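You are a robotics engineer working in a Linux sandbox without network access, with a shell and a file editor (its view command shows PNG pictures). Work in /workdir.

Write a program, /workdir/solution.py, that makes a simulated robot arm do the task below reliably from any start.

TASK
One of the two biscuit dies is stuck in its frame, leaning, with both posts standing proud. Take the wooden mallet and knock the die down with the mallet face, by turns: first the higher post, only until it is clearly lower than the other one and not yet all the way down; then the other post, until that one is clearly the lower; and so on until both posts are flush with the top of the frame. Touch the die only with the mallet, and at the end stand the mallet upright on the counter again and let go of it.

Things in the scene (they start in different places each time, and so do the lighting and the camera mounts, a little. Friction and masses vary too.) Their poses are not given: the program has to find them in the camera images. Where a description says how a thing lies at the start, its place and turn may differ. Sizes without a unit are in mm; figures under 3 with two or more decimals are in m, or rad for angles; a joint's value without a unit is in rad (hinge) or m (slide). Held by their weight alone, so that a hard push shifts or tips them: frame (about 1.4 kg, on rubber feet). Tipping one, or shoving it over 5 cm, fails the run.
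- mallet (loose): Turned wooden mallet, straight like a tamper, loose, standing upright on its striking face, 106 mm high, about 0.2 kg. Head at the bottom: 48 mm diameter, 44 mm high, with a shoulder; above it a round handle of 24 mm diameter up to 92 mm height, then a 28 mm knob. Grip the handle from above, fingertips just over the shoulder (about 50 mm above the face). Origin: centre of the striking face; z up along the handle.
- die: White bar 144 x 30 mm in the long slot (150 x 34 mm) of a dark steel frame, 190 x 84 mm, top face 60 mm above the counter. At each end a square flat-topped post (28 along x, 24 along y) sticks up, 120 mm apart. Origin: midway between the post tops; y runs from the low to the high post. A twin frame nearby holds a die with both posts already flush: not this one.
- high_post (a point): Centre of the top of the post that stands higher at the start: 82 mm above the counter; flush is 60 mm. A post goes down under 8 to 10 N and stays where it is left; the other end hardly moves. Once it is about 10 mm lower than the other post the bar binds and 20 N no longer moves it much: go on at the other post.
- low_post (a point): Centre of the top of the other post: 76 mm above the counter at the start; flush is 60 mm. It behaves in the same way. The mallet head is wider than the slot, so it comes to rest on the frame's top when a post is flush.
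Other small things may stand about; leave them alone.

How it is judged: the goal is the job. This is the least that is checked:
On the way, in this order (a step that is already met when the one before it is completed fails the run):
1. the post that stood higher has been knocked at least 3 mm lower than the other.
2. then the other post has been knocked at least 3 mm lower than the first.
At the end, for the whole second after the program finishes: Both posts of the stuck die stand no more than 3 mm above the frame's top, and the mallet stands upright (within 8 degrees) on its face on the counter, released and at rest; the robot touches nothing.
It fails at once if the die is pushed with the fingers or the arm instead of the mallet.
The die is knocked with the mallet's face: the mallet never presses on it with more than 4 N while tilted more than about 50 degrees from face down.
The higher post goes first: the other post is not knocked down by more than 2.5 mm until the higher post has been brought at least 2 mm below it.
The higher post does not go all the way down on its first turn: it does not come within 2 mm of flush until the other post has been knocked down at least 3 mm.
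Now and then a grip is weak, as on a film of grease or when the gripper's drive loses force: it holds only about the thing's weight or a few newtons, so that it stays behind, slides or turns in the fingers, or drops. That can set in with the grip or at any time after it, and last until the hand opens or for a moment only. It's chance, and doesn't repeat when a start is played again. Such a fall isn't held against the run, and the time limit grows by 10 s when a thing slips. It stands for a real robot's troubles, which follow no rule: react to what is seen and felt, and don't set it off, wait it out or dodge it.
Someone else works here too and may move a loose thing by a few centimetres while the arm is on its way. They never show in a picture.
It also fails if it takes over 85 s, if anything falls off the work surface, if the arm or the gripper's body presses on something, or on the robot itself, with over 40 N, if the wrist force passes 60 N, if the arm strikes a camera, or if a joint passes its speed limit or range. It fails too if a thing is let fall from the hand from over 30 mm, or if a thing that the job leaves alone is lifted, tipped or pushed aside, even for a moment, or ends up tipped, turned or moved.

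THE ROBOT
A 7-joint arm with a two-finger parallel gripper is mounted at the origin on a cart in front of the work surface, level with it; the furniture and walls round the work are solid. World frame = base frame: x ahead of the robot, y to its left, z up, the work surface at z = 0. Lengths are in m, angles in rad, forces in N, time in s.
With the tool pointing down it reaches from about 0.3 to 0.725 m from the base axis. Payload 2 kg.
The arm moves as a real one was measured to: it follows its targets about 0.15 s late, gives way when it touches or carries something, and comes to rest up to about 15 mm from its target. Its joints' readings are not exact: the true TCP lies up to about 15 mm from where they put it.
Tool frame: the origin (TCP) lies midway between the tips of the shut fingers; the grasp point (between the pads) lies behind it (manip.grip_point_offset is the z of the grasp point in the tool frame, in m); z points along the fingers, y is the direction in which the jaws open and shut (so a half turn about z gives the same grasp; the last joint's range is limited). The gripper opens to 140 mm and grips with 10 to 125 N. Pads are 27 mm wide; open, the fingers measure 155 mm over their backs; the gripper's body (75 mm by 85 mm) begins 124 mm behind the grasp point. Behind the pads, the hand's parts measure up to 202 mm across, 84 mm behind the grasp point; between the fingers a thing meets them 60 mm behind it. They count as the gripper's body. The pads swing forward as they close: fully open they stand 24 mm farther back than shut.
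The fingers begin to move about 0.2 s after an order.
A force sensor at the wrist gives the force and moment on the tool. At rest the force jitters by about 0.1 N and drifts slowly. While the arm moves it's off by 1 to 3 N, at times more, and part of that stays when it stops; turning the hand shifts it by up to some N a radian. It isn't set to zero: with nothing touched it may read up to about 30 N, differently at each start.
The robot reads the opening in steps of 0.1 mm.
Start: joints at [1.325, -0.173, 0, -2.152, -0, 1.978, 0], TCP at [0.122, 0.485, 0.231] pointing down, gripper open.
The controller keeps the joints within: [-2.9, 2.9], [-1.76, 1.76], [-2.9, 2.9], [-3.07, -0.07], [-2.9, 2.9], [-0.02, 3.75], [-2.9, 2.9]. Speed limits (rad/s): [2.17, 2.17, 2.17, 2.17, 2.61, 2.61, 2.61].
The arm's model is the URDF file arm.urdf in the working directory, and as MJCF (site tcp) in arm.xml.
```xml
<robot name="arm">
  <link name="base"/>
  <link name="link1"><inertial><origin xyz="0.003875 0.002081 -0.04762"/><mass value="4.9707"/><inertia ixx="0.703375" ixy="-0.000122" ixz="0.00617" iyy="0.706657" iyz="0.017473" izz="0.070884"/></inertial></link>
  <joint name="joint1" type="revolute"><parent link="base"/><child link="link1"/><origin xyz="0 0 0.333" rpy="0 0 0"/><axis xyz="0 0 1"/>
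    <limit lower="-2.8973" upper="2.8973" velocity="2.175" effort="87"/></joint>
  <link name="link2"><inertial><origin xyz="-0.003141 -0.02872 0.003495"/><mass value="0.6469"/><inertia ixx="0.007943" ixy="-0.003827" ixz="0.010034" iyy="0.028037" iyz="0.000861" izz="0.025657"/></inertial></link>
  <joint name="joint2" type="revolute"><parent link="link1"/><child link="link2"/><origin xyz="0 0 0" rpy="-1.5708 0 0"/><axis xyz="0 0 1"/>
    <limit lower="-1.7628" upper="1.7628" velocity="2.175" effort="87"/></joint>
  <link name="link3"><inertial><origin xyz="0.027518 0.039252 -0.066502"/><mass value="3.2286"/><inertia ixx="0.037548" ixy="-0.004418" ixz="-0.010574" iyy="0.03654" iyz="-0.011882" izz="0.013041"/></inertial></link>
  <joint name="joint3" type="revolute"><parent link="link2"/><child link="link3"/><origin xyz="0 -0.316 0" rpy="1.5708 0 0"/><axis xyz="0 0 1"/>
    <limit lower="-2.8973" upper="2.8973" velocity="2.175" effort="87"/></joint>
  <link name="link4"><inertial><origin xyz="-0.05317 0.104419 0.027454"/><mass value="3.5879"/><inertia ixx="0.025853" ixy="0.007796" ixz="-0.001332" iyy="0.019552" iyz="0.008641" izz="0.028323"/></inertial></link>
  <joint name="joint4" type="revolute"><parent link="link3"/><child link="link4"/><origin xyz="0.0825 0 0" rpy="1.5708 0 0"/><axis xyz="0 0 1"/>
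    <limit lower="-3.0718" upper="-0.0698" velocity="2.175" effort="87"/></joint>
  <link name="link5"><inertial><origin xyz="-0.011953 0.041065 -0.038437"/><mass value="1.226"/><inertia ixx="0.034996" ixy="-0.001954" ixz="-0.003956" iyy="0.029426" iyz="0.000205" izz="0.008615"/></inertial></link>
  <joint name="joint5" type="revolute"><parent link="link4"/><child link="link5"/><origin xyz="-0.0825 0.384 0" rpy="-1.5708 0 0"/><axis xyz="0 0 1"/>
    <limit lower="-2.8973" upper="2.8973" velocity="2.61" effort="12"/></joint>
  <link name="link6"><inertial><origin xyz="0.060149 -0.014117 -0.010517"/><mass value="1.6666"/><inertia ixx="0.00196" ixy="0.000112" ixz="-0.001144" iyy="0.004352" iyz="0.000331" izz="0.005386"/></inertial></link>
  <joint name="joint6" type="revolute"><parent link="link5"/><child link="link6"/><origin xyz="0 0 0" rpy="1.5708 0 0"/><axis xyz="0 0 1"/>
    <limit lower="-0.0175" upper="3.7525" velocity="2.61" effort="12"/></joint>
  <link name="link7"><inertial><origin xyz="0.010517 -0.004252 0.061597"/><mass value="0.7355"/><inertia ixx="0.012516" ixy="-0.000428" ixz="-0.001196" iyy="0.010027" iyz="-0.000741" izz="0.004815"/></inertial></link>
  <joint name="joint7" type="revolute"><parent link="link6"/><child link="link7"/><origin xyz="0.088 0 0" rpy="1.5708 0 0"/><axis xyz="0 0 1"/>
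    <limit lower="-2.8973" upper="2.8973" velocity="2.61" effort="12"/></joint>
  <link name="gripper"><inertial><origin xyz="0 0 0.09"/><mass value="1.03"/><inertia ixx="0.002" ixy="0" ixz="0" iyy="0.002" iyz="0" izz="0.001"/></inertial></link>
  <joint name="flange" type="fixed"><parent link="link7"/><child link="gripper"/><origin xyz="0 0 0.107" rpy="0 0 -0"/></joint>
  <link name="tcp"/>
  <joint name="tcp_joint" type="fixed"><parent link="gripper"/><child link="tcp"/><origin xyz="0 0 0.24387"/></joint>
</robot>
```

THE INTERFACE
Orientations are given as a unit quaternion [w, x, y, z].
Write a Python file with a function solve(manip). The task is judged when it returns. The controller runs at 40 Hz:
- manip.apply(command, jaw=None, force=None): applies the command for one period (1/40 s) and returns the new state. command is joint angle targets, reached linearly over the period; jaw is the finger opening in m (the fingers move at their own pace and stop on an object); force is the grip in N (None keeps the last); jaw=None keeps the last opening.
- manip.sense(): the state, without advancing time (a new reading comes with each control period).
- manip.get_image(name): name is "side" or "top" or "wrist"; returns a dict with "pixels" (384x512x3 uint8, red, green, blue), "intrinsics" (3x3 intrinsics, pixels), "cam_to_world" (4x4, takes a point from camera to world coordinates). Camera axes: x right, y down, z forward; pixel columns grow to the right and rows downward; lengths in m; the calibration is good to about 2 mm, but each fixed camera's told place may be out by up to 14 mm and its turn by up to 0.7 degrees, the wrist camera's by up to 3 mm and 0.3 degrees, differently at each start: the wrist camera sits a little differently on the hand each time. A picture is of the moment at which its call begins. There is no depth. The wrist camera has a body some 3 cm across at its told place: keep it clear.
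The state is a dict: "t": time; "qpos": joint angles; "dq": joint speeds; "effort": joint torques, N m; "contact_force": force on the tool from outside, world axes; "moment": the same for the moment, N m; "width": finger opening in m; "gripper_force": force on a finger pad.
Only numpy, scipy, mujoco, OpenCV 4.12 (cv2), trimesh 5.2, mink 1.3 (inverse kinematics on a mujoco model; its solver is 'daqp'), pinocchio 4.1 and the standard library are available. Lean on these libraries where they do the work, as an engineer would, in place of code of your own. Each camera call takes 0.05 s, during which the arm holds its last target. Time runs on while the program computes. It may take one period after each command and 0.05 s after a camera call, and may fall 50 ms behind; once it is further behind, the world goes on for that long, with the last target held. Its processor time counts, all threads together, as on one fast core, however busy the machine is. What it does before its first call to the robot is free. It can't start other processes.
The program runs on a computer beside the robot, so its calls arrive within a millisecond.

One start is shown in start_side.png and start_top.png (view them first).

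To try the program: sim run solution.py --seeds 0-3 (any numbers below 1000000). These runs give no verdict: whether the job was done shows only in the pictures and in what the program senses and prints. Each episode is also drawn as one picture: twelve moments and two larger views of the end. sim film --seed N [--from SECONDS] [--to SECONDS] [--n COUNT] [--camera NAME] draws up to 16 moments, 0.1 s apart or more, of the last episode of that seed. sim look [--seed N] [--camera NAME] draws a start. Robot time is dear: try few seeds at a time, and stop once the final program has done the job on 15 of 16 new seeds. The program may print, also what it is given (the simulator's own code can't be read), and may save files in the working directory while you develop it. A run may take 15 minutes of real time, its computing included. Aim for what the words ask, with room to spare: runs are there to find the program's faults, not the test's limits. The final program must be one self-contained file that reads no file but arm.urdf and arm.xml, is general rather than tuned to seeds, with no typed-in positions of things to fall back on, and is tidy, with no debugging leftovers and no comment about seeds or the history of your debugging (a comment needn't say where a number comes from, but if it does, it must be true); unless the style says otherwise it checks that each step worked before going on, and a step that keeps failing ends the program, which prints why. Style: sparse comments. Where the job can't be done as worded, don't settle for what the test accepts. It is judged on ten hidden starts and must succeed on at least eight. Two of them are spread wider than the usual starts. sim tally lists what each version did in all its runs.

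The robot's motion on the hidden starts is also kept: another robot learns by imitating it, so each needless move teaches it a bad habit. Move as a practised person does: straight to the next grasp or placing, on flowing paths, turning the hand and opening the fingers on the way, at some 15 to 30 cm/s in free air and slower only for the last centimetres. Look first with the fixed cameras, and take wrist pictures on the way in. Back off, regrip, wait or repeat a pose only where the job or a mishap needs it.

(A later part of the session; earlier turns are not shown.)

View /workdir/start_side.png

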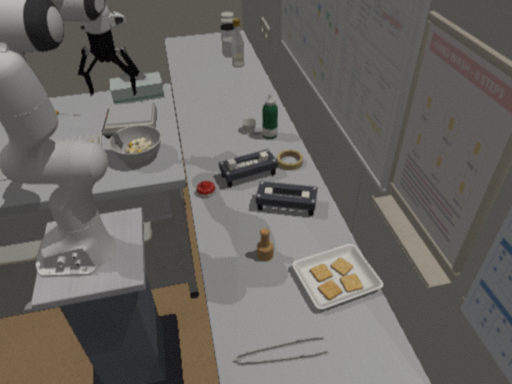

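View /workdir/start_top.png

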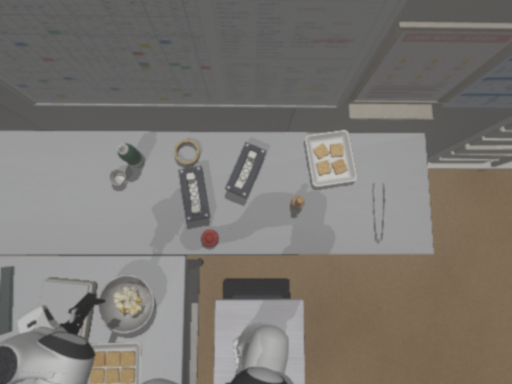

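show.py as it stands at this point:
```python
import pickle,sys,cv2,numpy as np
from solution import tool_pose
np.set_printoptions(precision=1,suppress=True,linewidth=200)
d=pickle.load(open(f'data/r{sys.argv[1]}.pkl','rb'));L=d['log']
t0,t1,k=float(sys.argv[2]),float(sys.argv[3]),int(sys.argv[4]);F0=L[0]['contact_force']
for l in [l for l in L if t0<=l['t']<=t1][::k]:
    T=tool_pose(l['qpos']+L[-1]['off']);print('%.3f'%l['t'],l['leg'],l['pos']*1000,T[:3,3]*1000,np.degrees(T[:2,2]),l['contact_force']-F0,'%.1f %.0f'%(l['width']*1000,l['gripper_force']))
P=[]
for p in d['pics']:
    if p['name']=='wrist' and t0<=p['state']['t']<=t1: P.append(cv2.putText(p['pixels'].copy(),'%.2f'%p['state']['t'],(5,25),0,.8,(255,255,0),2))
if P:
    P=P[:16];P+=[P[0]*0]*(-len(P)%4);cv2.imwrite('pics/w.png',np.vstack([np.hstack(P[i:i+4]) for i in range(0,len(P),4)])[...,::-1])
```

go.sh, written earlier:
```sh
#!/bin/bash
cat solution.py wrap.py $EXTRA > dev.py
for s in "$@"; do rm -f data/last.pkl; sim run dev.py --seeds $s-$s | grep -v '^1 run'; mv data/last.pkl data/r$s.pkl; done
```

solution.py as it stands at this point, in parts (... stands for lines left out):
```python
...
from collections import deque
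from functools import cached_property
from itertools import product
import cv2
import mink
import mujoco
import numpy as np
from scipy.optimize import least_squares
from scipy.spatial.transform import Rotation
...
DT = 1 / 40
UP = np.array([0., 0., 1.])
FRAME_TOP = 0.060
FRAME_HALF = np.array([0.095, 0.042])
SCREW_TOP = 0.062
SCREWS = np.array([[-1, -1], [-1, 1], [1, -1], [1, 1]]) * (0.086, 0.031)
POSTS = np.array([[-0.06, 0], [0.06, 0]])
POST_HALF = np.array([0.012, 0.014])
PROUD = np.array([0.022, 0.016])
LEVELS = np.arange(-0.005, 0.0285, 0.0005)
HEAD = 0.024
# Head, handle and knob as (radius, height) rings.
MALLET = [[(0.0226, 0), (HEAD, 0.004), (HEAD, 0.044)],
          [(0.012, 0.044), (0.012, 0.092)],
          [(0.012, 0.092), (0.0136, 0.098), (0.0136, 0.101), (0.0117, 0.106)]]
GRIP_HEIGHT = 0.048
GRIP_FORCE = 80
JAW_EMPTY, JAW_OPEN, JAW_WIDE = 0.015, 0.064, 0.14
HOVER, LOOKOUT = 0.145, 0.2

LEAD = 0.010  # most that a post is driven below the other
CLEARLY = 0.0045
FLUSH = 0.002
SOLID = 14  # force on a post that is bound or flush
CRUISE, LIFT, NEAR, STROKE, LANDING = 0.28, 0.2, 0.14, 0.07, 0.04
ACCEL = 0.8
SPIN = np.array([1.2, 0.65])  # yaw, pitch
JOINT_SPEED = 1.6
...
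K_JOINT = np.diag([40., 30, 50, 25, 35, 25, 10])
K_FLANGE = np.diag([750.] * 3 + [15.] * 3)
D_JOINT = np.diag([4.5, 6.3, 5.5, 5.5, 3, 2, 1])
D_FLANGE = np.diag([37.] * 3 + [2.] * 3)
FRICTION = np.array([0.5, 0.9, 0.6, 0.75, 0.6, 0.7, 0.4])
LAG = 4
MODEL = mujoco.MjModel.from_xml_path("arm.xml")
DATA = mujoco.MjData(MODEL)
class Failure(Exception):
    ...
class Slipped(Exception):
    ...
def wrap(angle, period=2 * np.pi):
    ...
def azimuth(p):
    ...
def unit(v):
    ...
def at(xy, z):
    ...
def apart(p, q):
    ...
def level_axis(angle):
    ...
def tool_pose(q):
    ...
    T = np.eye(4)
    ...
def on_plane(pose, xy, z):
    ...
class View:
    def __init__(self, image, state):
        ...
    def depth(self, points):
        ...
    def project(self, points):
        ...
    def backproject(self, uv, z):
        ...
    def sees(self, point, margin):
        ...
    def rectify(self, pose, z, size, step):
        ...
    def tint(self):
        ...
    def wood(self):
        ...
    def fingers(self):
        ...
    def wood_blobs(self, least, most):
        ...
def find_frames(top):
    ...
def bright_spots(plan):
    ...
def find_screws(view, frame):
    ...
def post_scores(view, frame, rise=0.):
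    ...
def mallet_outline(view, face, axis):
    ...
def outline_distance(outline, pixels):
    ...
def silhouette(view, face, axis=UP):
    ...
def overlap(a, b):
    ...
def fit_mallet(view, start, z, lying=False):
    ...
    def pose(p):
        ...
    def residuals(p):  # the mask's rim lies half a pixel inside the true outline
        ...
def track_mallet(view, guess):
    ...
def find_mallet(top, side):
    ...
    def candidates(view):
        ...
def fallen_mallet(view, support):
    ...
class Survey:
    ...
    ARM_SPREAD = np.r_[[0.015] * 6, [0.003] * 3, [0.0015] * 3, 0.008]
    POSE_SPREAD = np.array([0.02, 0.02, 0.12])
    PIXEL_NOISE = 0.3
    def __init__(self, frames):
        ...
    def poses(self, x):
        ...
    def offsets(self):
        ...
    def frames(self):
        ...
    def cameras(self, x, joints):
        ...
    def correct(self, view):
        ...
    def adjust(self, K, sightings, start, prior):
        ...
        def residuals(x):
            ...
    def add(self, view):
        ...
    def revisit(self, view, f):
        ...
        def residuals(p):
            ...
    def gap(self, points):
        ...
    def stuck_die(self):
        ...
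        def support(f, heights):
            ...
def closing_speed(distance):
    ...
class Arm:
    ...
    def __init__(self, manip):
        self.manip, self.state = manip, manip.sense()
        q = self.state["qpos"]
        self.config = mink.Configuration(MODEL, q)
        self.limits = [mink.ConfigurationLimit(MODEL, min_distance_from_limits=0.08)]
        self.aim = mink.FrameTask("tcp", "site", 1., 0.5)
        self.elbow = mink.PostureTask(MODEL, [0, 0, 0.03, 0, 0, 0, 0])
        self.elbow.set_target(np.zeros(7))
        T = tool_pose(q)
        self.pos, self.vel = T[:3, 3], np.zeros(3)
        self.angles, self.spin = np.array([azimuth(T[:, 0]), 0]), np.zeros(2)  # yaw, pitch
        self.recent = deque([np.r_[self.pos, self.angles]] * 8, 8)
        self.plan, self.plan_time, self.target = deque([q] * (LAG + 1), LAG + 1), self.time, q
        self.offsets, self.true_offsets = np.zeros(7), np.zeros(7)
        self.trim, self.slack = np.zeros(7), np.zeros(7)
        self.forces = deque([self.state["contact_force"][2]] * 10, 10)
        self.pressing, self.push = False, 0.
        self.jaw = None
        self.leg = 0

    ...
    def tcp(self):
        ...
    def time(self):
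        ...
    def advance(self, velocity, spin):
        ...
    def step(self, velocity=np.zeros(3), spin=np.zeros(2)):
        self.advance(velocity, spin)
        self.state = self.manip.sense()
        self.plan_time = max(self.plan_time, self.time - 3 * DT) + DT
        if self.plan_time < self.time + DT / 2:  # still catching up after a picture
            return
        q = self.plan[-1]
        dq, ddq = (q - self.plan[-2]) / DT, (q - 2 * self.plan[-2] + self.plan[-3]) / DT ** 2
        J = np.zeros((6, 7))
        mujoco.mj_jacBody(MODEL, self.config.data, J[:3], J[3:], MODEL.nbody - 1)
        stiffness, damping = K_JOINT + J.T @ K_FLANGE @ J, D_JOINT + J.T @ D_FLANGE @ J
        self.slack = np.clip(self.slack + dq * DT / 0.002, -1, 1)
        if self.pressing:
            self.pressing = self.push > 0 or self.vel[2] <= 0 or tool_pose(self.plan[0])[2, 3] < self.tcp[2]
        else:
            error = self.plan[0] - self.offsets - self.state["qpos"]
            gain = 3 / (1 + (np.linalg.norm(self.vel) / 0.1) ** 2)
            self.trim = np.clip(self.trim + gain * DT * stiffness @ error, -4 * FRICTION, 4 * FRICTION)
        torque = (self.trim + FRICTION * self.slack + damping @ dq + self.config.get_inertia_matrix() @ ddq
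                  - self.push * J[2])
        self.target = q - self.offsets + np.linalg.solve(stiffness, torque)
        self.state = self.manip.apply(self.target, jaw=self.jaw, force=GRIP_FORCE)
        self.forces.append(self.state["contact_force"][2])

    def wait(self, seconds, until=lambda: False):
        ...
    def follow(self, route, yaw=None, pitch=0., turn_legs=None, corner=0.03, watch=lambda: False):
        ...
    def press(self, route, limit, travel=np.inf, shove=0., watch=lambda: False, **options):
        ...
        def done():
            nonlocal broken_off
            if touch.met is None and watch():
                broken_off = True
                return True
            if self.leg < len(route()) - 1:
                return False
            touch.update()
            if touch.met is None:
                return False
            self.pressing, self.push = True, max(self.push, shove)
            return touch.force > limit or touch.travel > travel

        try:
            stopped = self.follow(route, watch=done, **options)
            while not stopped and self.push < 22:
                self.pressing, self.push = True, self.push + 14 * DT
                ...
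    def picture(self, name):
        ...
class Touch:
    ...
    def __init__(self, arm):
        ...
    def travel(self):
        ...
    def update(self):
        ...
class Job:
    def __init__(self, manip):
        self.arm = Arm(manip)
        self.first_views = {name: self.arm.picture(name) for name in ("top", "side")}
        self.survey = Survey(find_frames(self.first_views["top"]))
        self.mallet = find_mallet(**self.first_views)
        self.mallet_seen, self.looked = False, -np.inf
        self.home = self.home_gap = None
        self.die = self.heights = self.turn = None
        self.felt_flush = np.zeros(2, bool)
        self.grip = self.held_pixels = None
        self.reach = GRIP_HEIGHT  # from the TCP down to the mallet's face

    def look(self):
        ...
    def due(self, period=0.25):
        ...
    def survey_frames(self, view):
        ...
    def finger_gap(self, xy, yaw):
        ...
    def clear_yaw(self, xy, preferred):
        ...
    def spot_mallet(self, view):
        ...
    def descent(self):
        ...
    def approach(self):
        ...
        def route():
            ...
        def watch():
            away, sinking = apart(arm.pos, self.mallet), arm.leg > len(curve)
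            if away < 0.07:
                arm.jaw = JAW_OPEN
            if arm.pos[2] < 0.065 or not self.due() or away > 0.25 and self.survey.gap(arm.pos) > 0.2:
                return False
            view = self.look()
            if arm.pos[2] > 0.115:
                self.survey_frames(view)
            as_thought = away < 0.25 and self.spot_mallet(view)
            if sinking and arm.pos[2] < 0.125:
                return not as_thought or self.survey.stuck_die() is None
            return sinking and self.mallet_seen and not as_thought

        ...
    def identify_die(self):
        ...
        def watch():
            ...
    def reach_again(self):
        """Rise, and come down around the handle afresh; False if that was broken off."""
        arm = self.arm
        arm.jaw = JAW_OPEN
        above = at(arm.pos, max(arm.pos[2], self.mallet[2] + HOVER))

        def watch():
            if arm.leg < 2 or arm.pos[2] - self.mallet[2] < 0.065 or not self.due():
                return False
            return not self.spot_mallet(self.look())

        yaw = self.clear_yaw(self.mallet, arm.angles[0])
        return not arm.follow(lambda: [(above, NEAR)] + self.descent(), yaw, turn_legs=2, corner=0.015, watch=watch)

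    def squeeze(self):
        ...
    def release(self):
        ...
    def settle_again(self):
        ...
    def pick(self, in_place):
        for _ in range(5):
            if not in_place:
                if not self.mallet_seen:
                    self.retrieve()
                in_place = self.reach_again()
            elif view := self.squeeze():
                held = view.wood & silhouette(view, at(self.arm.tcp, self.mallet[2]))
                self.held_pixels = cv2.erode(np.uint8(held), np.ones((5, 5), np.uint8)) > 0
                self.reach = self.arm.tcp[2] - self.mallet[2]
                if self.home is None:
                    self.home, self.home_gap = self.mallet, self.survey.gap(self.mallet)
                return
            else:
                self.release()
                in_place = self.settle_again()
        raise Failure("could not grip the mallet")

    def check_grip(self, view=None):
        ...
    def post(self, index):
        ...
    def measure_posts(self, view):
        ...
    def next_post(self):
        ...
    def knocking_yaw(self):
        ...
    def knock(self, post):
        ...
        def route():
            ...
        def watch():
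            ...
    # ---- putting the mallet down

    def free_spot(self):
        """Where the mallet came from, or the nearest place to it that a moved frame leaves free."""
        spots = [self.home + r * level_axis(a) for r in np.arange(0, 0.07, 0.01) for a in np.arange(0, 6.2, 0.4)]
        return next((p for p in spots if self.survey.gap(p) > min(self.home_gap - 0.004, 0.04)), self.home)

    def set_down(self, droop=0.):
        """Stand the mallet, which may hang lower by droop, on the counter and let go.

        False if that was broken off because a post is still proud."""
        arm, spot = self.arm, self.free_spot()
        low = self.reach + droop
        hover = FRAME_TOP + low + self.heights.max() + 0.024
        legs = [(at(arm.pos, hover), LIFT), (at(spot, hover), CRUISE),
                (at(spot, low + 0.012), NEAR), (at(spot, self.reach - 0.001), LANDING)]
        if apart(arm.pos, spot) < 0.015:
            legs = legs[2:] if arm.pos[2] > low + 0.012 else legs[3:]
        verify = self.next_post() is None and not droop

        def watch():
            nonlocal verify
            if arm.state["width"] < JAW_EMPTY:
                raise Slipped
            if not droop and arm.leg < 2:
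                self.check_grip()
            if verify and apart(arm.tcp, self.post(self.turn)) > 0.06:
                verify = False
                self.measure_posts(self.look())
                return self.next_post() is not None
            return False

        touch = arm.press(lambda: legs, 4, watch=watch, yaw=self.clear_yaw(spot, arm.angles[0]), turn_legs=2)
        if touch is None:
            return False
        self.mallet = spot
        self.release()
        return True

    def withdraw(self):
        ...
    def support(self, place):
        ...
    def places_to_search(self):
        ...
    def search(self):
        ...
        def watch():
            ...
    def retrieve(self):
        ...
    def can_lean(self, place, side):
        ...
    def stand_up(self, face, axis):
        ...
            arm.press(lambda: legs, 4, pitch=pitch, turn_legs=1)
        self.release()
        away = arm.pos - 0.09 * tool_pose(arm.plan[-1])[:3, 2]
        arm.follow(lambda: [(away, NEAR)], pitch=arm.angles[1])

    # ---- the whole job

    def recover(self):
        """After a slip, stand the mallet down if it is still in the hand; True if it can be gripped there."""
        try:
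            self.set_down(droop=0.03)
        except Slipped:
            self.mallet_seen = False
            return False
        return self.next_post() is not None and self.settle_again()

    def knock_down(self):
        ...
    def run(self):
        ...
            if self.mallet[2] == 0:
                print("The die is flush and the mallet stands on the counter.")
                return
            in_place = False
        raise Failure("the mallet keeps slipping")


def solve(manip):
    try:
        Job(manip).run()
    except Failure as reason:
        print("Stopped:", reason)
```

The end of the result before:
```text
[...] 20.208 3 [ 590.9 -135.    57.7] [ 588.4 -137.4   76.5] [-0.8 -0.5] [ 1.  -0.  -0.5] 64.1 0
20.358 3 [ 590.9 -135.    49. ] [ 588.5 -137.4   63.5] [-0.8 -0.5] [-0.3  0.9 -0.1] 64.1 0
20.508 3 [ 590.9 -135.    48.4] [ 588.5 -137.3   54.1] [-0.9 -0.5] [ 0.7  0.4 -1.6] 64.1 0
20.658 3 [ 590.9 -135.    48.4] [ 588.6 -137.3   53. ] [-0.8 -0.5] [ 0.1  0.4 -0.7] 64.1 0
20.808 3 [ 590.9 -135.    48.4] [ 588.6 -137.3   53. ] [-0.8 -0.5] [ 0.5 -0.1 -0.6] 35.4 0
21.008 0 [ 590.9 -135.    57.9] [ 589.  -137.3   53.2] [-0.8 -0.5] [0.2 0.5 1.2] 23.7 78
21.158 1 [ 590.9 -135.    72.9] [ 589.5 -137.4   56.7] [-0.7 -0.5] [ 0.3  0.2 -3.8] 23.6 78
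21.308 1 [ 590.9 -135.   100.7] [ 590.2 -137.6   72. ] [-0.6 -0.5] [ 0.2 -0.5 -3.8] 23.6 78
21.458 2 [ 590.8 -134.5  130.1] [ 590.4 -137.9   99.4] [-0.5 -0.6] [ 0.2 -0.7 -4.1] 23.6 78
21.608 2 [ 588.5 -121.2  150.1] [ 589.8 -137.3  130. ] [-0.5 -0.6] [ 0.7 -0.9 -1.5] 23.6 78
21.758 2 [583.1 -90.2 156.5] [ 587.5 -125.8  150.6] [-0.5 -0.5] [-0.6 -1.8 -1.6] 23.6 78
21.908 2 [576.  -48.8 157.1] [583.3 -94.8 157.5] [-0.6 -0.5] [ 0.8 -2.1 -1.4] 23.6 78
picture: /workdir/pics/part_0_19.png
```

```bash
cd /workdir && python - <<'E'
import pickle,numpy as np
np.set_printoptions(precision=3,suppress=True,linewidth=200)
L=pickle.load(open('data/r19.pkl','rb'))['log']
for l in [l for l in L if 14<l['t']<24][::12]: print('%.2f'%l['t'],l['qpos'],l['cmd']-l['qpos'],l['trim'])
E
```

View /workdir/pics/part_0_19.png

```text
14.01 [-0.149  0.134 -0.014 -1.99  -0.241  2.185 -1.811] [ 0.053 -0.033 -0.02  -0.105 -0.182  0.126  0.182] [ 0.509 -2.914 -0.379  2.41  -0.238  0.349  0.144]
14.31 [-0.075  0.146 -0.014 -2.122 -0.543  2.327 -1.505] [ 0.055  0.012 -0.024 -0.036 -0.211  0.045  0.218] [ 0.408 -3.252 -0.294  2.45  -0.272  0.441  0.135]
14.61 [ 0.004  0.182 -0.014 -2.168 -0.847  2.332 -1.185] [ 0.062  0.036 -0.014  0.012 -0.173 -0.076  0.188] [ 0.25  -3.203 -0.181  2.464 -0.339  0.41   0.095]
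14.91 [ 0.09   0.259 -0.014 -2.176 -1.089  2.247 -0.908] [ 0.039  0.049 -0.007  0.036 -0.098 -0.084  0.114] [ 0.04  -3.035 -0.224  2.398 -0.409  0.048  0.092]
15.21 [ 0.125  0.33  -0.014 -2.159 -1.184  2.198 -0.787] [ 0.02   0.025 -0.     0.026 -0.04  -0.06   0.054] [ 0.111 -3.28  -0.047  2.745 -0.489 -0.361  0.094]
15.51 [ 0.136  0.345 -0.014 -2.153 -1.205  2.178 -0.762] [ 0.011  0.009  0.001  0.015 -0.018 -0.039  0.03 ] [ 0.111 -3.28  -0.047  2.745 -0.489 -0.361  0.094]
15.81 [ 0.154  0.331 -0.01  -2.153 -1.187  2.159 -0.766] [ 0.042 -0.057  0.002 -0.022  0.058 -0.064 -0.039] [ 0.111 -3.28  -0.047  2.745 -0.489 -0.361  0.094]
16.11 [ 0.223  0.27  -0.003 -2.159 -1.113  2.09  -0.796] [ 0.042 -0.046 -0.005 -0.012  0.053 -0.059 -0.04 ] [ 0.111 -3.28  -0.047  2.745 -0.489 -0.361  0.094]
16.41 [ 0.274  0.23  -0.003 -2.159 -1.062  2.042 -0.819] [ 0.004 -0.018 -0.008  0.026  0.062 -0.038 -0.057] [ 0.111 -3.28  -0.047  2.745 -0.489 -0.361  0.094]
16.71 [ 0.244  0.209 -0.007 -2.052 -0.871  1.975 -0.929] [-0.038  0.071  0.002  0.223  0.232 -0.181 -0.062] [ 0.111 -3.28  -0.047  2.745 -0.489 -0.361  0.094]
17.01 [ 0.158  0.256 -0.013 -1.757 -0.55   1.753 -0.974] [-0.062  0.063  0.008  0.145  0.157 -0.108  0.111] [ 0.111 -3.28  -0.047  2.745 -0.489 -0.361  0.094]
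17.31 [ 0.041  0.291 -0.015 -1.63  -0.322  1.694 -0.829] [-0.063 -0.062  0.007 -0.06   0.128  0.063  0.163] [ 0.111 -3.28  -0.047  2.745 -0.489 -0.361  0.094]
17.61 [-0.067  0.217 -0.015 -1.706 -0.14   1.787 -0.617] [-0.039 -0.117  0.005 -0.165  0.088  0.153  0.192] [ 0.111 -3.28  -0.047  2.745 -0.489 -0.361  0.094]
17.91 [-0.119  0.109 -0.015 -1.86  -0.049  1.932 -0.334] [-0.014 -0.042  0.008 -0.059  0.026  0.062  0.234] [ 0.111 -3.28  -0.047  2.745 -0.489 -0.361  0.094]
18.21 [-0.125  0.083 -0.015 -1.899 -0.039  1.97  -0.048] [-0.014 -0.027  0.012 -0.033  0.015  0.035  0.078] [ 0.111 -3.28  -0.047  2.745 -0.489 -0.361  0.094]
18.51 [-0.126  0.077 -0.015 -1.907 -0.038  1.978  0.016] [-0.014 -0.023  0.013 -0.027  0.013  0.029  0.027] [ 0.111 -3.28  -0.047  2.745 -0.489 -0.361  0.094]
18.86 [-0.126  0.076 -0.015 -1.908 -0.038  1.979  0.023] [-0.014 -0.022  0.014 -0.026  0.013  0.028  0.018] [ 0.111 -3.28  -0.047  2.745 -0.489 -0.361  0.094]
19.21 [-0.128  0.077 -0.015 -1.911 -0.038  1.982  0.023] [-0.038  0.046  0.009  0.007  0.021  0.052 -0.045] [ 0.111 -3.28  -0.047  2.745 -0.489 -0.361  0.094]
19.56 [-0.202  0.178 -0.015 -1.893 -0.038  2.069 -0.047] [-0.021  0.044  0.008  0.024  0.018  0.032 -0.038] [ 0.111 -3.28  -0.047  2.745 -0.489 -0.361  0.094]
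19.91 [-0.221  0.25  -0.013 -1.913 -0.038  2.158 -0.066] [-0.009  0.021  0.008 -0.027  0.016  0.071 -0.017] [ 0.111 -3.28  -0.047  2.745 -0.489 -0.361  0.094]
20.21 [-0.221  0.301 -0.013 -1.947 -0.038  2.243 -0.066] [-0.008  0.016  0.007 -0.015  0.015  0.051 -0.014] [ 0.111 -3.28  -0.047  2.745 -0.489 -0.361  0.094]
20.51 [-0.221  0.335 -0.013 -1.961 -0.038  2.29  -0.066] [-0.008 -0.006  0.007 -0.011  0.015  0.024 -0.014] [ 0.111 -3.28  -0.047  2.745 -0.489 -0.361  0.094]
20.81 [-0.221  0.337 -0.013 -1.961 -0.038  2.293 -0.066] [-0.008 -0.003  0.007 -0.009  0.015  0.023 -0.014] [ 0.111 -3.28  -0.047  2.745 -0.489 -0.361  0.094]
21.16 [-0.221  0.33  -0.013 -1.961 -0.038  2.289 -0.092] [-0.013 -0.039  0.012  0.019  0.013 -0.076 -0.076] [ 0.111 -3.28  -0.047  2.745 -0.489 -0.361  0.094]
21.46 [-0.221  0.271 -0.013 -1.927 -0.038  2.198 -0.175] [-0.01  -0.044  0.011  0.039  0.016 -0.106 -0.073] [ 0.09  -3.359  0.002  2.665 -0.387 -0.306  0.076]
21.76 [-0.21   0.197 -0.005 -1.893 -0.038  2.09  -0.237] [ 0.055 -0.068 -0.006 -0.06   0.009 -0.014 -0.003] [ 0.135 -3.187  0.096  2.402 -0.261 -0.262  0.061]
22.06 [-0.096  0.127  0.001 -1.967 -0.038  2.087 -0.198] [ 0.076 -0.062 -0.015 -0.072  0.008  0.044  0.045] [ 0.136 -3.155  0.065  2.289 -0.198 -0.229  0.068]
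22.36 [ 0.045  0.078  0.003 -2.029 -0.037  2.102 -0.122] [ 0.083 -0.036 -0.018 -0.039  0.01   0.032  0.052] [ 0.045 -3.163 -0.065  2.233 -0.14  -0.17   0.078]
22.71 [ 0.22   0.067  0.003 -2.044 -0.035  2.108 -0.02 ] [ 0.083  0.017 -0.019  0.032  0.009 -0.006  0.056] [ 0.005 -3.147 -0.15   2.178 -0.091 -0.124  0.085]
23.01 [ 0.365  0.091  0.004 -2.012 -0.035  2.108  0.073] [ 0.079  0.049 -0.022  0.08   0.01  -0.054  0.056] [-0.035 -3.054 -0.251  2.171 -0.041 -0.072  0.093]
23.36 [ 0.493  0.155  0.003 -1.936 -0.035  2.099  0.166] [ 0.036  0.029 -0.029  0.023  0.018  0.013  0.024] [-0.244 -2.854 -0.656  2.093  0.087 -0.079  0.106]
23.66 [ 0.518  0.192 -0.01  -1.937 -0.028  2.129  0.177] [ 0.022  0.004 -0.021 -0.021  0.018  0.05   0.012] [-0.202 -2.552 -0.886  1.916  0.291  0.072  0.121]
23.96 [ 0.522  0.207 -0.013 -1.957 -0.028  2.168  0.177] [ 0.019  0.01  -0.018 -0.013  0.019  0.029  0.007] [-0.145 -2.545 -0.835  1.901  0.302  0.089  0.121]
```

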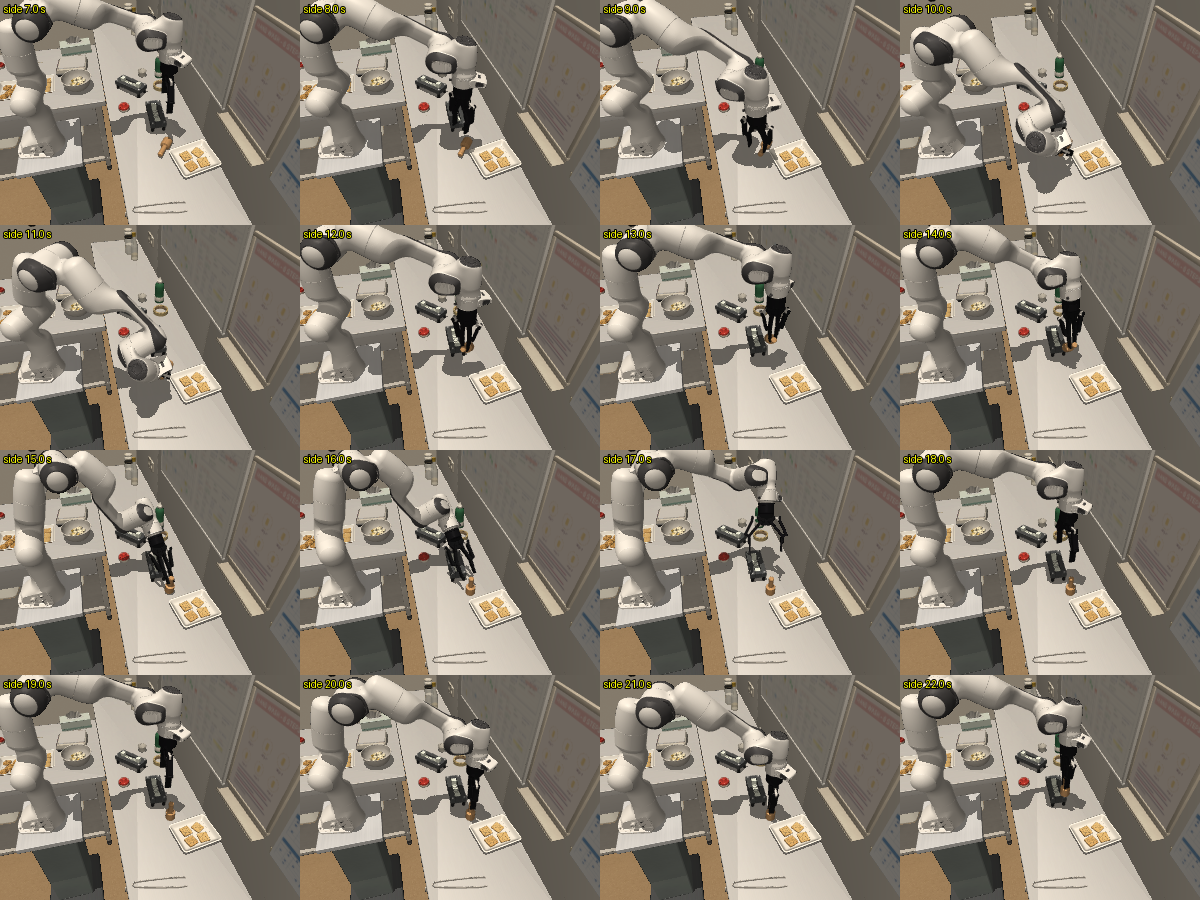

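```bash
cd /workdir && python show.py 19 5.5 12 100 >/dev/null; sim film --seed 19 --from 7.2 --to 10.9 --n 12 --camera wrist
```

View /workdir/pics/part_1_19.png

```text
picture: /workdir/pics/part_1_19.png
```

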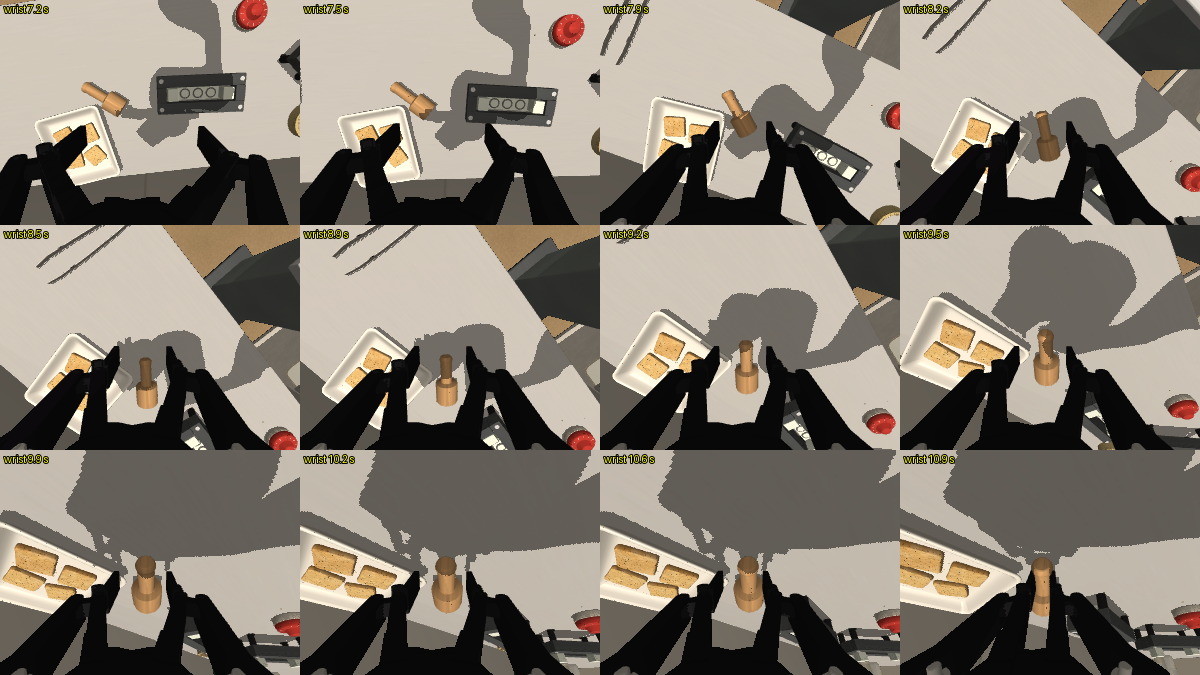

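```bash
cd /workdir && python - <<'E'
exec(open('ed.py').read())
rep("        self.pressing, self.push = False, 0.\n","        self.floor, self.push = None, 0.  # height of a contact not yet left, and the extra force on it\n")
rep("""        if self.pressing:
            self.pressing = self.push > 0 or self.vel[2] <= 0 or tool_pose(self.plan[0])[2, 3] < self.tcp[2]
        else:
            error""","""        if self.floor is None:
            error""")
rep("""-4 * FRICTION, 4 * FRICTION)
""","""-4 * FRICTION, 4 * FRICTION)
        elif self.vel[2] > 0 and not self.push and tool_pose(self.plan[0])[2, 3] > self.floor:
            self.floor = None
""")
rep("self.pressing, self.push = True, max(self.push, shove)","self.floor, self.push = touch.z, max(self.push, shove)")
rep("self.pressing, self.push = True, self.push + 14 * DT","self.floor, self.push = self.tcp[2], self.push + 14 * DT")
rep("""        arm.jaw = JAW_OPEN
        arm.follow(lambda: [(tips + 0.16""","""        arm.jaw = JAW_NARROW
        arm.follow(lambda: [(tips + 0.16""")
rep("JAW_EMPTY, JAW_OPEN, JAW_WIDE = 0.015, 0.064, 0.14","JAW_EMPTY, JAW_NARROW, JAW_OPEN, JAW_WIDE = 0.015, 0.044, 0.064, 0.14")
save()
E
grep -n pressing work.py
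(cat inj.py; echo "_WHEN=lambda j: j.heights.min()<0.001 and j.arm.vel[2]<-0.02 and j.arm.push==0 and j.arm.leg==2 and j.heights.max()>0.003") > injC.py; EXTRA=injC.py ./go.sh 20
```

```text
seed 20: ran (25.95 s, 0.17 s of it while the program computed)
  peaks (forces smoothed over 0.04 s; joint_speed as a share of its limit): {'wrist_N': 11.44, 'joint_speed': 0.31}; upsets: ['frame was moved 26 mm at 1.5 s']
  printed:
    survey [ 0.0042  0.0004 -0.0088  0.0246  0.0003 -0.0239] 0.0005 [85.7572 84.0514 58.8972 36.6868] (1, array([0.016, 0.022])) True
    grip 4.85 (0.023842000000000002, 77.69057754534401) [0.0006 0.0001 0.0491]
    posts 7.38 [   nan 0.0221] [0.016 0.022]
    posts 7.85 [0.0159    nan] [0.016 0.022]
    knock 8.55 [0.0224 0.0102] 7.5 [-0.0006 -0.0026]
    posts 9.18 [0.0168    nan] [0.016  0.0054]
    knock 9.97 [ 0.0159 -0.0001] 17.4 [-0.0003 -0.0005]
    posts 10.6 [0.0002    nan] [0.     0.0054]
    INJECT 10.6 [0.4832 0.348  0.1369]
    SLIP 10.825 0.027772 0.0 False
    down 15.05 0.015921536048056628 4.489554753048172
    grip 16.2 (0.023711000000000003, 77.73202522196584) [ 0.0007 -0.0009  0.0501]
    posts 18.6 [   nan 0.0039] [0.     0.0054]
    posts 19.12 [0.0008    nan] [0.     0.0054]
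    knock 19.85 [0.0048 0.0001] 19.5 [-0.0009 -0.0016]
    posts 20.48 [0.0017    nan] [0. 0.]
    down 23.425 -2.3142739699222314e-05 12.784774029255896
    The die is flush and the mallet stands on the counter.
seed 20 drawn, picture: /workdir/pics/film_47_20.png
```

```bash
cd /workdir && python - <<'E'
exec(open('ed.py').read())
between("    def set_down(self, droop=0.):","        verify = self.next_post()",'''    def set_down(self, spot, droop=0.):
        """Stand the mallet, which may hang lower by droop, on spot and let go.

        False if that was broken off because a post is still proud."""
        arm, grip = self.arm, spot + self.reach * UP
        hover = FRAME_TOP + self.heights.max() + self.reach + droop + 0.024
        legs = [(at(arm.pos, hover), LIFT), (at(spot, hover), CRUISE),
                (grip + (droop + 0.012) * UP, NEAR), (grip - 0.001 * UP, LANDING)]
        if apart(arm.pos, spot) < 0.015:
            legs = legs[2:] if arm.pos[2] > legs[2][0][2] else legs[3:]
''')
rep("""        touch = arm.press(lambda: legs, 4, watch=watch, yaw=self.clear_yaw(spot, arm.angles[0]), turn_legs=2)
""","""        yaw = self.clear_yaw(spot, arm.angles[0]) if len(legs) == 4 and spot[2] == 0 else None
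        touch = arm.press(lambda: legs, 4, watch=watch, yaw=yaw, turn_legs=2)
""")
between("    def recover(self):","def solve(manip):",'''    def park(self):
        """After a slip, stand the mallet on the nearest safe place; False if it has left the hand."""
        spots = [self.free_spot()] + [self.post(i) for i in (self.turn, self.next_post()) if i is not None]
        try:
            return self.set_down(min(spots, key=lambda spot: apart(spot, self.arm.pos)), droop=0.03)
        except Slipped:
            return False

    def knock_down(self):
        """Knock by turns and stand the mallet back; False if it was lost on the way."""
        try:
            for _ in range(10):
                if (post := self.next_post()) is not None:
                    self.knock(post)
                elif self.set_down(self.free_spot()):
                    return True
        except Slipped:
            return self.park()
        raise Failure("the die does not go down")

    def finished(self):
        return self.next_post() is None and self.mallet[2] == 0

    def run(self):
        in_place = self.approach()
        print("survey", self.survey.x[:6], self.survey.x[12].round(4), self.survey.scores.max(-1).ravel(), self.survey.stuck_die(), in_place)  #D
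        self.identify_die()
        for _ in range(4):
            self.pick(in_place)
            placed = self.knock_down()
            if placed and not self.finished():
                in_place = self.settle_again()
                continue
            if not (placed and self.withdraw()):
                self.retrieve()
            if self.finished():
                print("The die is flush and the mallet stands on the counter.")
                return
            in_place = False
        raise Failure("the mallet keeps slipping")


''')
save()
E
cat > injD.py <<'E'

_apply=_Rec.apply; _inj={}
_ji=Job.__init__
def _j(self,m): _inj['job']=self; _ji(self,m)
Job.__init__=_j
def _ap(s,c,jaw=None,force=None):
    j=_inj.get('job')
    if j is not None and getattr(j,'held_pixels',None) is not None:
        if 't' not in _inj and j.arm.push>0: _inj['t']=j.arm.time; print('INJECT',j.arm.time,j.arm.tcp)
        if 't' in _inj and jaw: _inj['over']=1
        if 't' in _inj and 'over' not in _inj: force=10
    return _apply(s,c,jaw=jaw,force=force)
_Rec.apply=_ap
E
EXTRA=injD.py ./go.sh 21
```

```text
seed 21: ran (19.52 s, 0.12 s of it while the program computed)
  peaks (forces smoothed over 0.04 s; joint_speed as a share of its limit): {'wrist_N': 11.85, 'joint_speed': 0.29}
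  printed:
    survey [ 0.0079 -0.0013 -0.005   0.0211  0.0031 -0.0214] 0.0013 [94.7296 69.3927 75.3302 86.5003] (1, array([0.022, 0.016])) True
    grip 4.875 (0.023842000000000002, 77.83543079378433) [0.0006 0.0003 0.0489]
    posts 5.47 None [0.022 0.016]
    posts 5.83 [0.0216 0.0156] [0.022 0.016]
    posts 6.25 [   nan 0.0159] [0.022 0.016]
    INJECT 6.7 [ 0.5957 -0.1212  0.1311]
    knock 6.97 [0.0221 0.0092] 7.4 [-0.0028 -0.0012]
    SLIP 7.275 0.024497 40.176314829150215 False
    down 9.4 0.07124353561148195 8.388655807300825
    grip 12.125 (0.023842000000000002, 78.64281836515147) [0.0005 0.0002 0.0494]
    posts 12.78 [0.0051    nan] [0.0055 0.016 ]
    knock 13.65 [ 0.0132 -0.0017] 16.5 [-0.0013 -0.0018]
    posts 14.28 [0.0046    nan] [0.0055 0.    ]
    knock 15.05 [ 0.0063 -0.0018] 18.4 [-0.001   0.0021]
    posts 15.68 [   nan 0.0007] [0. 0.]
    down 17.05 -0.001285821479850624 4.780965337307146
    The die is flush and the mallet stands on the counter.
seed 21 drawn, picture: /workdir/pics/film_48_21.png
```

```bash
cd /workdir && python show.py 21 6.6 13 4
```

View /workdir/pics/w.png

```text
6.600 3 [ 597.8 -119.9  127.2] [ 594.6 -120.5  137.1] [-0.4  0.2] [ 0.5  1.1 -1.8] 23.8 78
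6.700 3 [ 597.8 -119.8  120.2] [ 595.7 -121.2  131.1] [-0.4  0.2] [-1.1  0.2  3.8] 23.8 79
6.800 3 [ 597.8 -119.8  115.9] [ 595.7 -121.1  127.8] [-0.4  0.1] [-1.1 -0.6  7.4] 23.8 78
6.900 3 [ 597.8 -119.8  115.4] [ 595.1 -121.2  122.2] [-0.3  0.1] [-0.4  0.1  6. ] 23.8 78
7.000 1 [ 597.8 -119.3  115.9] [ 595.1 -121.   117.1] [-0.3  0. ] [-0.8 -0.1  8.2] 23.8 78
7.100 1 [ 596.6 -112.4  122.9] [ 596.1 -121.2  117.2] [-0.1 -0. ] [-0.3 -0.7  1.3] 23.8 76
7.200 1 [594.2 -97.6 135.8] [ 597.  -118.3  118.5] [-0. -0.] [ 0.3 -0.9 -3.4] 23.8 76
7.300 0 [590.7 -75.9 145.3] [ 597.3 -108.5  125.3] [ 0. -0.] [ 1.7 -1.7 -4.2] 25.3 20
7.400 0 [587.9 -59.1 159.7] [595.6 -90.4 137. ] [ 0.1 -0.1] [ 1.4 -1.3 -1.4] 25.7 14
7.500 1 [586.5 -50.2 171.8] [592.3 -69.3 149.8] [ 0.1 -0.1] [ 0.2  1.4 -2.8] 25.7 14
7.600 1 [586.3 -49.3 177.5] [589.2 -54.4 163.3] [ 0.1 -0.1] [-0.5  2.2 -1.2] 25.7 14
7.700 1 [587.5 -56.2 178.6] [586.7 -49.7 173.7] [ 0.1 -0.1] [-0.2  2.1 -0.3] 25.7 14
7.800 1 [589.9 -71.  178.9] [586.1 -53.2 177.8] [ 0.1 -0.1] [ 0.5  1.5 -1. ] 25.7 14
7.900 1 [593.1 -90.8 178.9] [586.7 -63.1 178.6] [ 0.2 -0.1] [-0.2  2.4 -1.8] 25.7 14
8.000 1 [ 595.6 -106.1  178.9] [589.4 -80.1 178.9] [ 0.2 -0.2] [-0.6  0.7 -1.2] 25.7 14
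8.100 2 [ 597.2 -115.9  175.9] [592.8 -98.9 178.9] [ 0.2 -0.2] [-0.3 -0.3 -3. ] 25.7 14
8.200 2 [ 597.7 -119.1  165.5] [ 595.4 -112.6  177.8] [ 0.2 -0.2] [ 1.2 -1.3 -0.9] 25.7 14
8.300 2 [ 597.8 -119.7  157.5] [ 595.3 -118.8  172. ] [-0.2 -0.1] [ 0.2 -0.8 -1.3] 25.7 14
8.400 3 [ 597.8 -119.8  153.5] [ 595.6 -119.9  162.7] [-0.4 -0.1] [ 0.9 -0.5 -2.1] 25.7 14
8.500 3 [ 597.8 -119.8  149.5] [ 596.1 -119.3  155.3] [-0.4 -0.1] [ 0.1 -0.3 -2.3] 25.7 14
8.600 3 [ 597.8 -119.8  145.5] [ 596.7 -119.4  151.5] [-0.4 -0.1] [ 0.3 -0.2 -1.9] 25.7 14
8.700 3 [ 597.8 -119.8  141.5] [ 597.1 -120.   148.4] [-0.2 -0.1] [ 0.5 -0.2 -2.1] 25.7 14
8.800 3 [ 597.8 -119.8  137.5] [ 597.2 -120.4  144.6] [-0.2 -0.1] [-0.1 -0.3 -1.9] 25.7 14
8.900 3 [ 597.8 -119.8  133.5] [ 597.3 -120.5  140.5] [-0.1 -0. ] [-0.   0.1 -1.6] 25.7 14
9.000 3 [ 597.8 -119.8  129.5] [ 597.5 -120.2  136.2] [-0.1 -0. ] [ 0.2  0.3 -1.8] 25.7 14
9.100 3 [ 597.8 -119.8  125.5] [ 597.6 -119.9  132. ] [-0. -0.] [ 0.2 -0.4 -1.9] 25.7 14
9.200 3 [ 597.8 -119.8  121.5] [ 597.8 -119.9  127.9] [-0. -0.] [ 0.9  0.8 -1.9] 25.7 14
9.300 3 [ 597.8 -119.8  117.5] [ 597.8 -119.9  124. ] [-0. -0.] [ 0.2 -0.2 -1.5] 25.7 14
9.400 3 [ 597.8 -119.8  114.4] [ 598.  -120.   120.2] [ 0. -0.] [-1.1 -0.8  6.7] 25.7 15
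9.500 3 [ 597.8 -119.8  114.4] [ 599.4 -120.5  120.2] [ 0.2 -0.1] [-0.4  0.1  3.6] 23.7 78
9.600 3 [ 597.8 -119.8  114.4] [ 599.4 -120.5  120.3] [ 0.2 -0.1] [-0.7  0.1  3.4] 23.7 78
9.700 3 [ 597.8 -119.8  114.4] [ 598.7 -120.4  118.7] [ 0.2 -0.1] [ 0.7  0.9 -0. ] 46.1 0
9.800 3 [ 597.8 -119.8  114.4] [ 598.3 -120.2  116.6] [ 0.1 -0.1] [-0.7  0.4 -0.7] 63.8 0
9.950 0 [ 597.8 -119.8  124.9] [ 598.5 -120.2  115.8] [ 0.1 -0.1] [ 0.2  0.3 -0.3] 64.1 0
10.050 0 [ 597.8 -119.8  138.9] [ 599.6 -120.5  118.3] [ 0.3 -0.1] [ 0.6  0.4 -2.2] 64.1 0
10.150 0 [ 597.8 -119.8  152.9] [ 601.3 -120.8  129.4] [ 0.5 -0.2] [ 0.2 -0.6 -1.2] 64.1 0
10.250 0 [ 597.8 -119.8  166.9] [ 601.8 -120.9  145.2] [ 0.6 -0.2] [-0.3 -0.8  0.8] 64.1 0
10.350 0 [ 597.8 -119.8  180.9] [ 601.3 -120.8  160.5] [ 0.6 -0.2] [0.1 0.3 1. ] 64.1 0
10.450 0 [ 597.8 -119.8  194.9] [ 600.5 -120.7  174.2] [ 0.5 -0.1] [ 0.2  0.3 -0.1] 64.1 0
10.550 0 [ 597.8 -119.8  205.5] [ 600.1 -120.6  187.4] [ 0.4 -0.1] [ 0.6 -0.2 -0.1] 64.1 0
10.700 2 [ 601.4 -124.9  207.9] [ 599.6 -120.5  205.5] [ 0.3 -0.1] [0.4 0.  1.6] 64.1 0
10.800 2 [ 602.  -125.8  199.5] [ 600.6 -122.1  211.2] [ 0.4 -0.1] [-0.4  0.6  2.6] 64.1 0
10.900 2 [ 602.1 -125.9  185.7] [ 599.9 -124.8  206.8] [ 0.  -0.1] [-0.2 -0.2  0.8] 64.1 0
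11.050 2 [ 601.7 -125.7  164.7] [ 600.4 -126.2  187.3] [-0.3  0. ] [-0.1  0.4 -1.2] 64.1 0
11.150 2 [ 601.7 -125.6  150.7] [ 600.7 -126.1  172.5] [-0.3  0. ] [ 0.6  0.  -1.3] 64.1 0
11.250 3 [ 601.7 -125.6  139.4] [ 600.8 -126.   158.6] [-0.2  0. ] [ 0.2 -0.2  0.1] 64.1 0
11.400 3 [ 602.4 -126.3  125.9] [ 600.7 -126.   140.2] [-0.1 -0. ] [-0.1  0.5 -1.2] 64.1 0
11.500 3 [ 602.4 -126.4  117.2] [ 600.9 -126.   131.3] [-0.1 -0. ] [-0.9  0.5 -0.8] 64.1 0
11.600 3 [ 602.4 -126.4  114.2] [ 601.6 -126.1  123.5] [-0.1 -0. ] [-0.3  1.1  0.4] 64.1 0
11.700 3 [ 602.4 -126.4  113.9] [ 601.9 -126.2  117.1] [-0.1 -0. ] [ 0.7  0.3 -1.1] 64.1 0
11.800 3 [ 602.4 -126.4  113.9] [ 602.1 -126.2  114.6] [-0.1 -0. ] [ 0.4 -0.2 -0.2] 64.1 0
11.900 3 [ 602.4 -126.4  113.9] [ 602.3 -126.4  114.5] [-0.1 -0. ] [ 0.  -0.1  0.1] 64.1 0
12.000 3 [ 602.4 -126.4  113.9] [ 602.3 -126.4  114.5] [-0. -0.] [ 0.1 -0.1 -0. ] 41.7 0
12.150 1 [ 602.3 -125.9  116.9] [ 602.9 -126.2  114.9] [ 0. -0.] [-0.2  0.3  1.8] 23.8 79
12.250 1 [ 601.  -119.   127.9] [ 603.  -126.2  115. ] [ 0.1 -0. ] [-0.1  0.2 -0.2] 23.8 79
12.350 1 [ 598.2 -104.3  140.1] [ 603.3 -124.4  117.7] [ 0.2 -0. ] [ 0.3 -1.3 -3.5] 23.8 79
12.450 1 [593.9 -81.7 145.9] [ 602.4 -115.5  127.5] [0.2 0. ] [ 0.4 -2.7 -2.3] 23.8 79
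12.550 1 [588.8 -55.3 147.1] [600.2 -96.7 138.9] [0.2 0. ] [ 0.6 -1.2 -0.5] 23.8 79
12.650 1 [584.7 -33.8 147.3] [595.3 -70.4 144.3] [0.2 0.1] [-0.3 -1.3 -1.6] 23.8 79
12.800 2 [580.8 -11.5 144.4] [585.3 -33.3 144.7] [-0.2  0.1] [ 0.1  0.9 -2. ] 23.8 79
12.900 2 [579.5  -3.9 137.4] [581.1 -16.5 143.9] [-0.3  0.1] [ 0.5  1.4 -1.3] 23.8 79
13.000 2 [579.2  -2.1 130.4] [579.4  -7.5 140.2] [-0.2  0.1] [ 0.4  0.9 -1.1] 23.8 79
```

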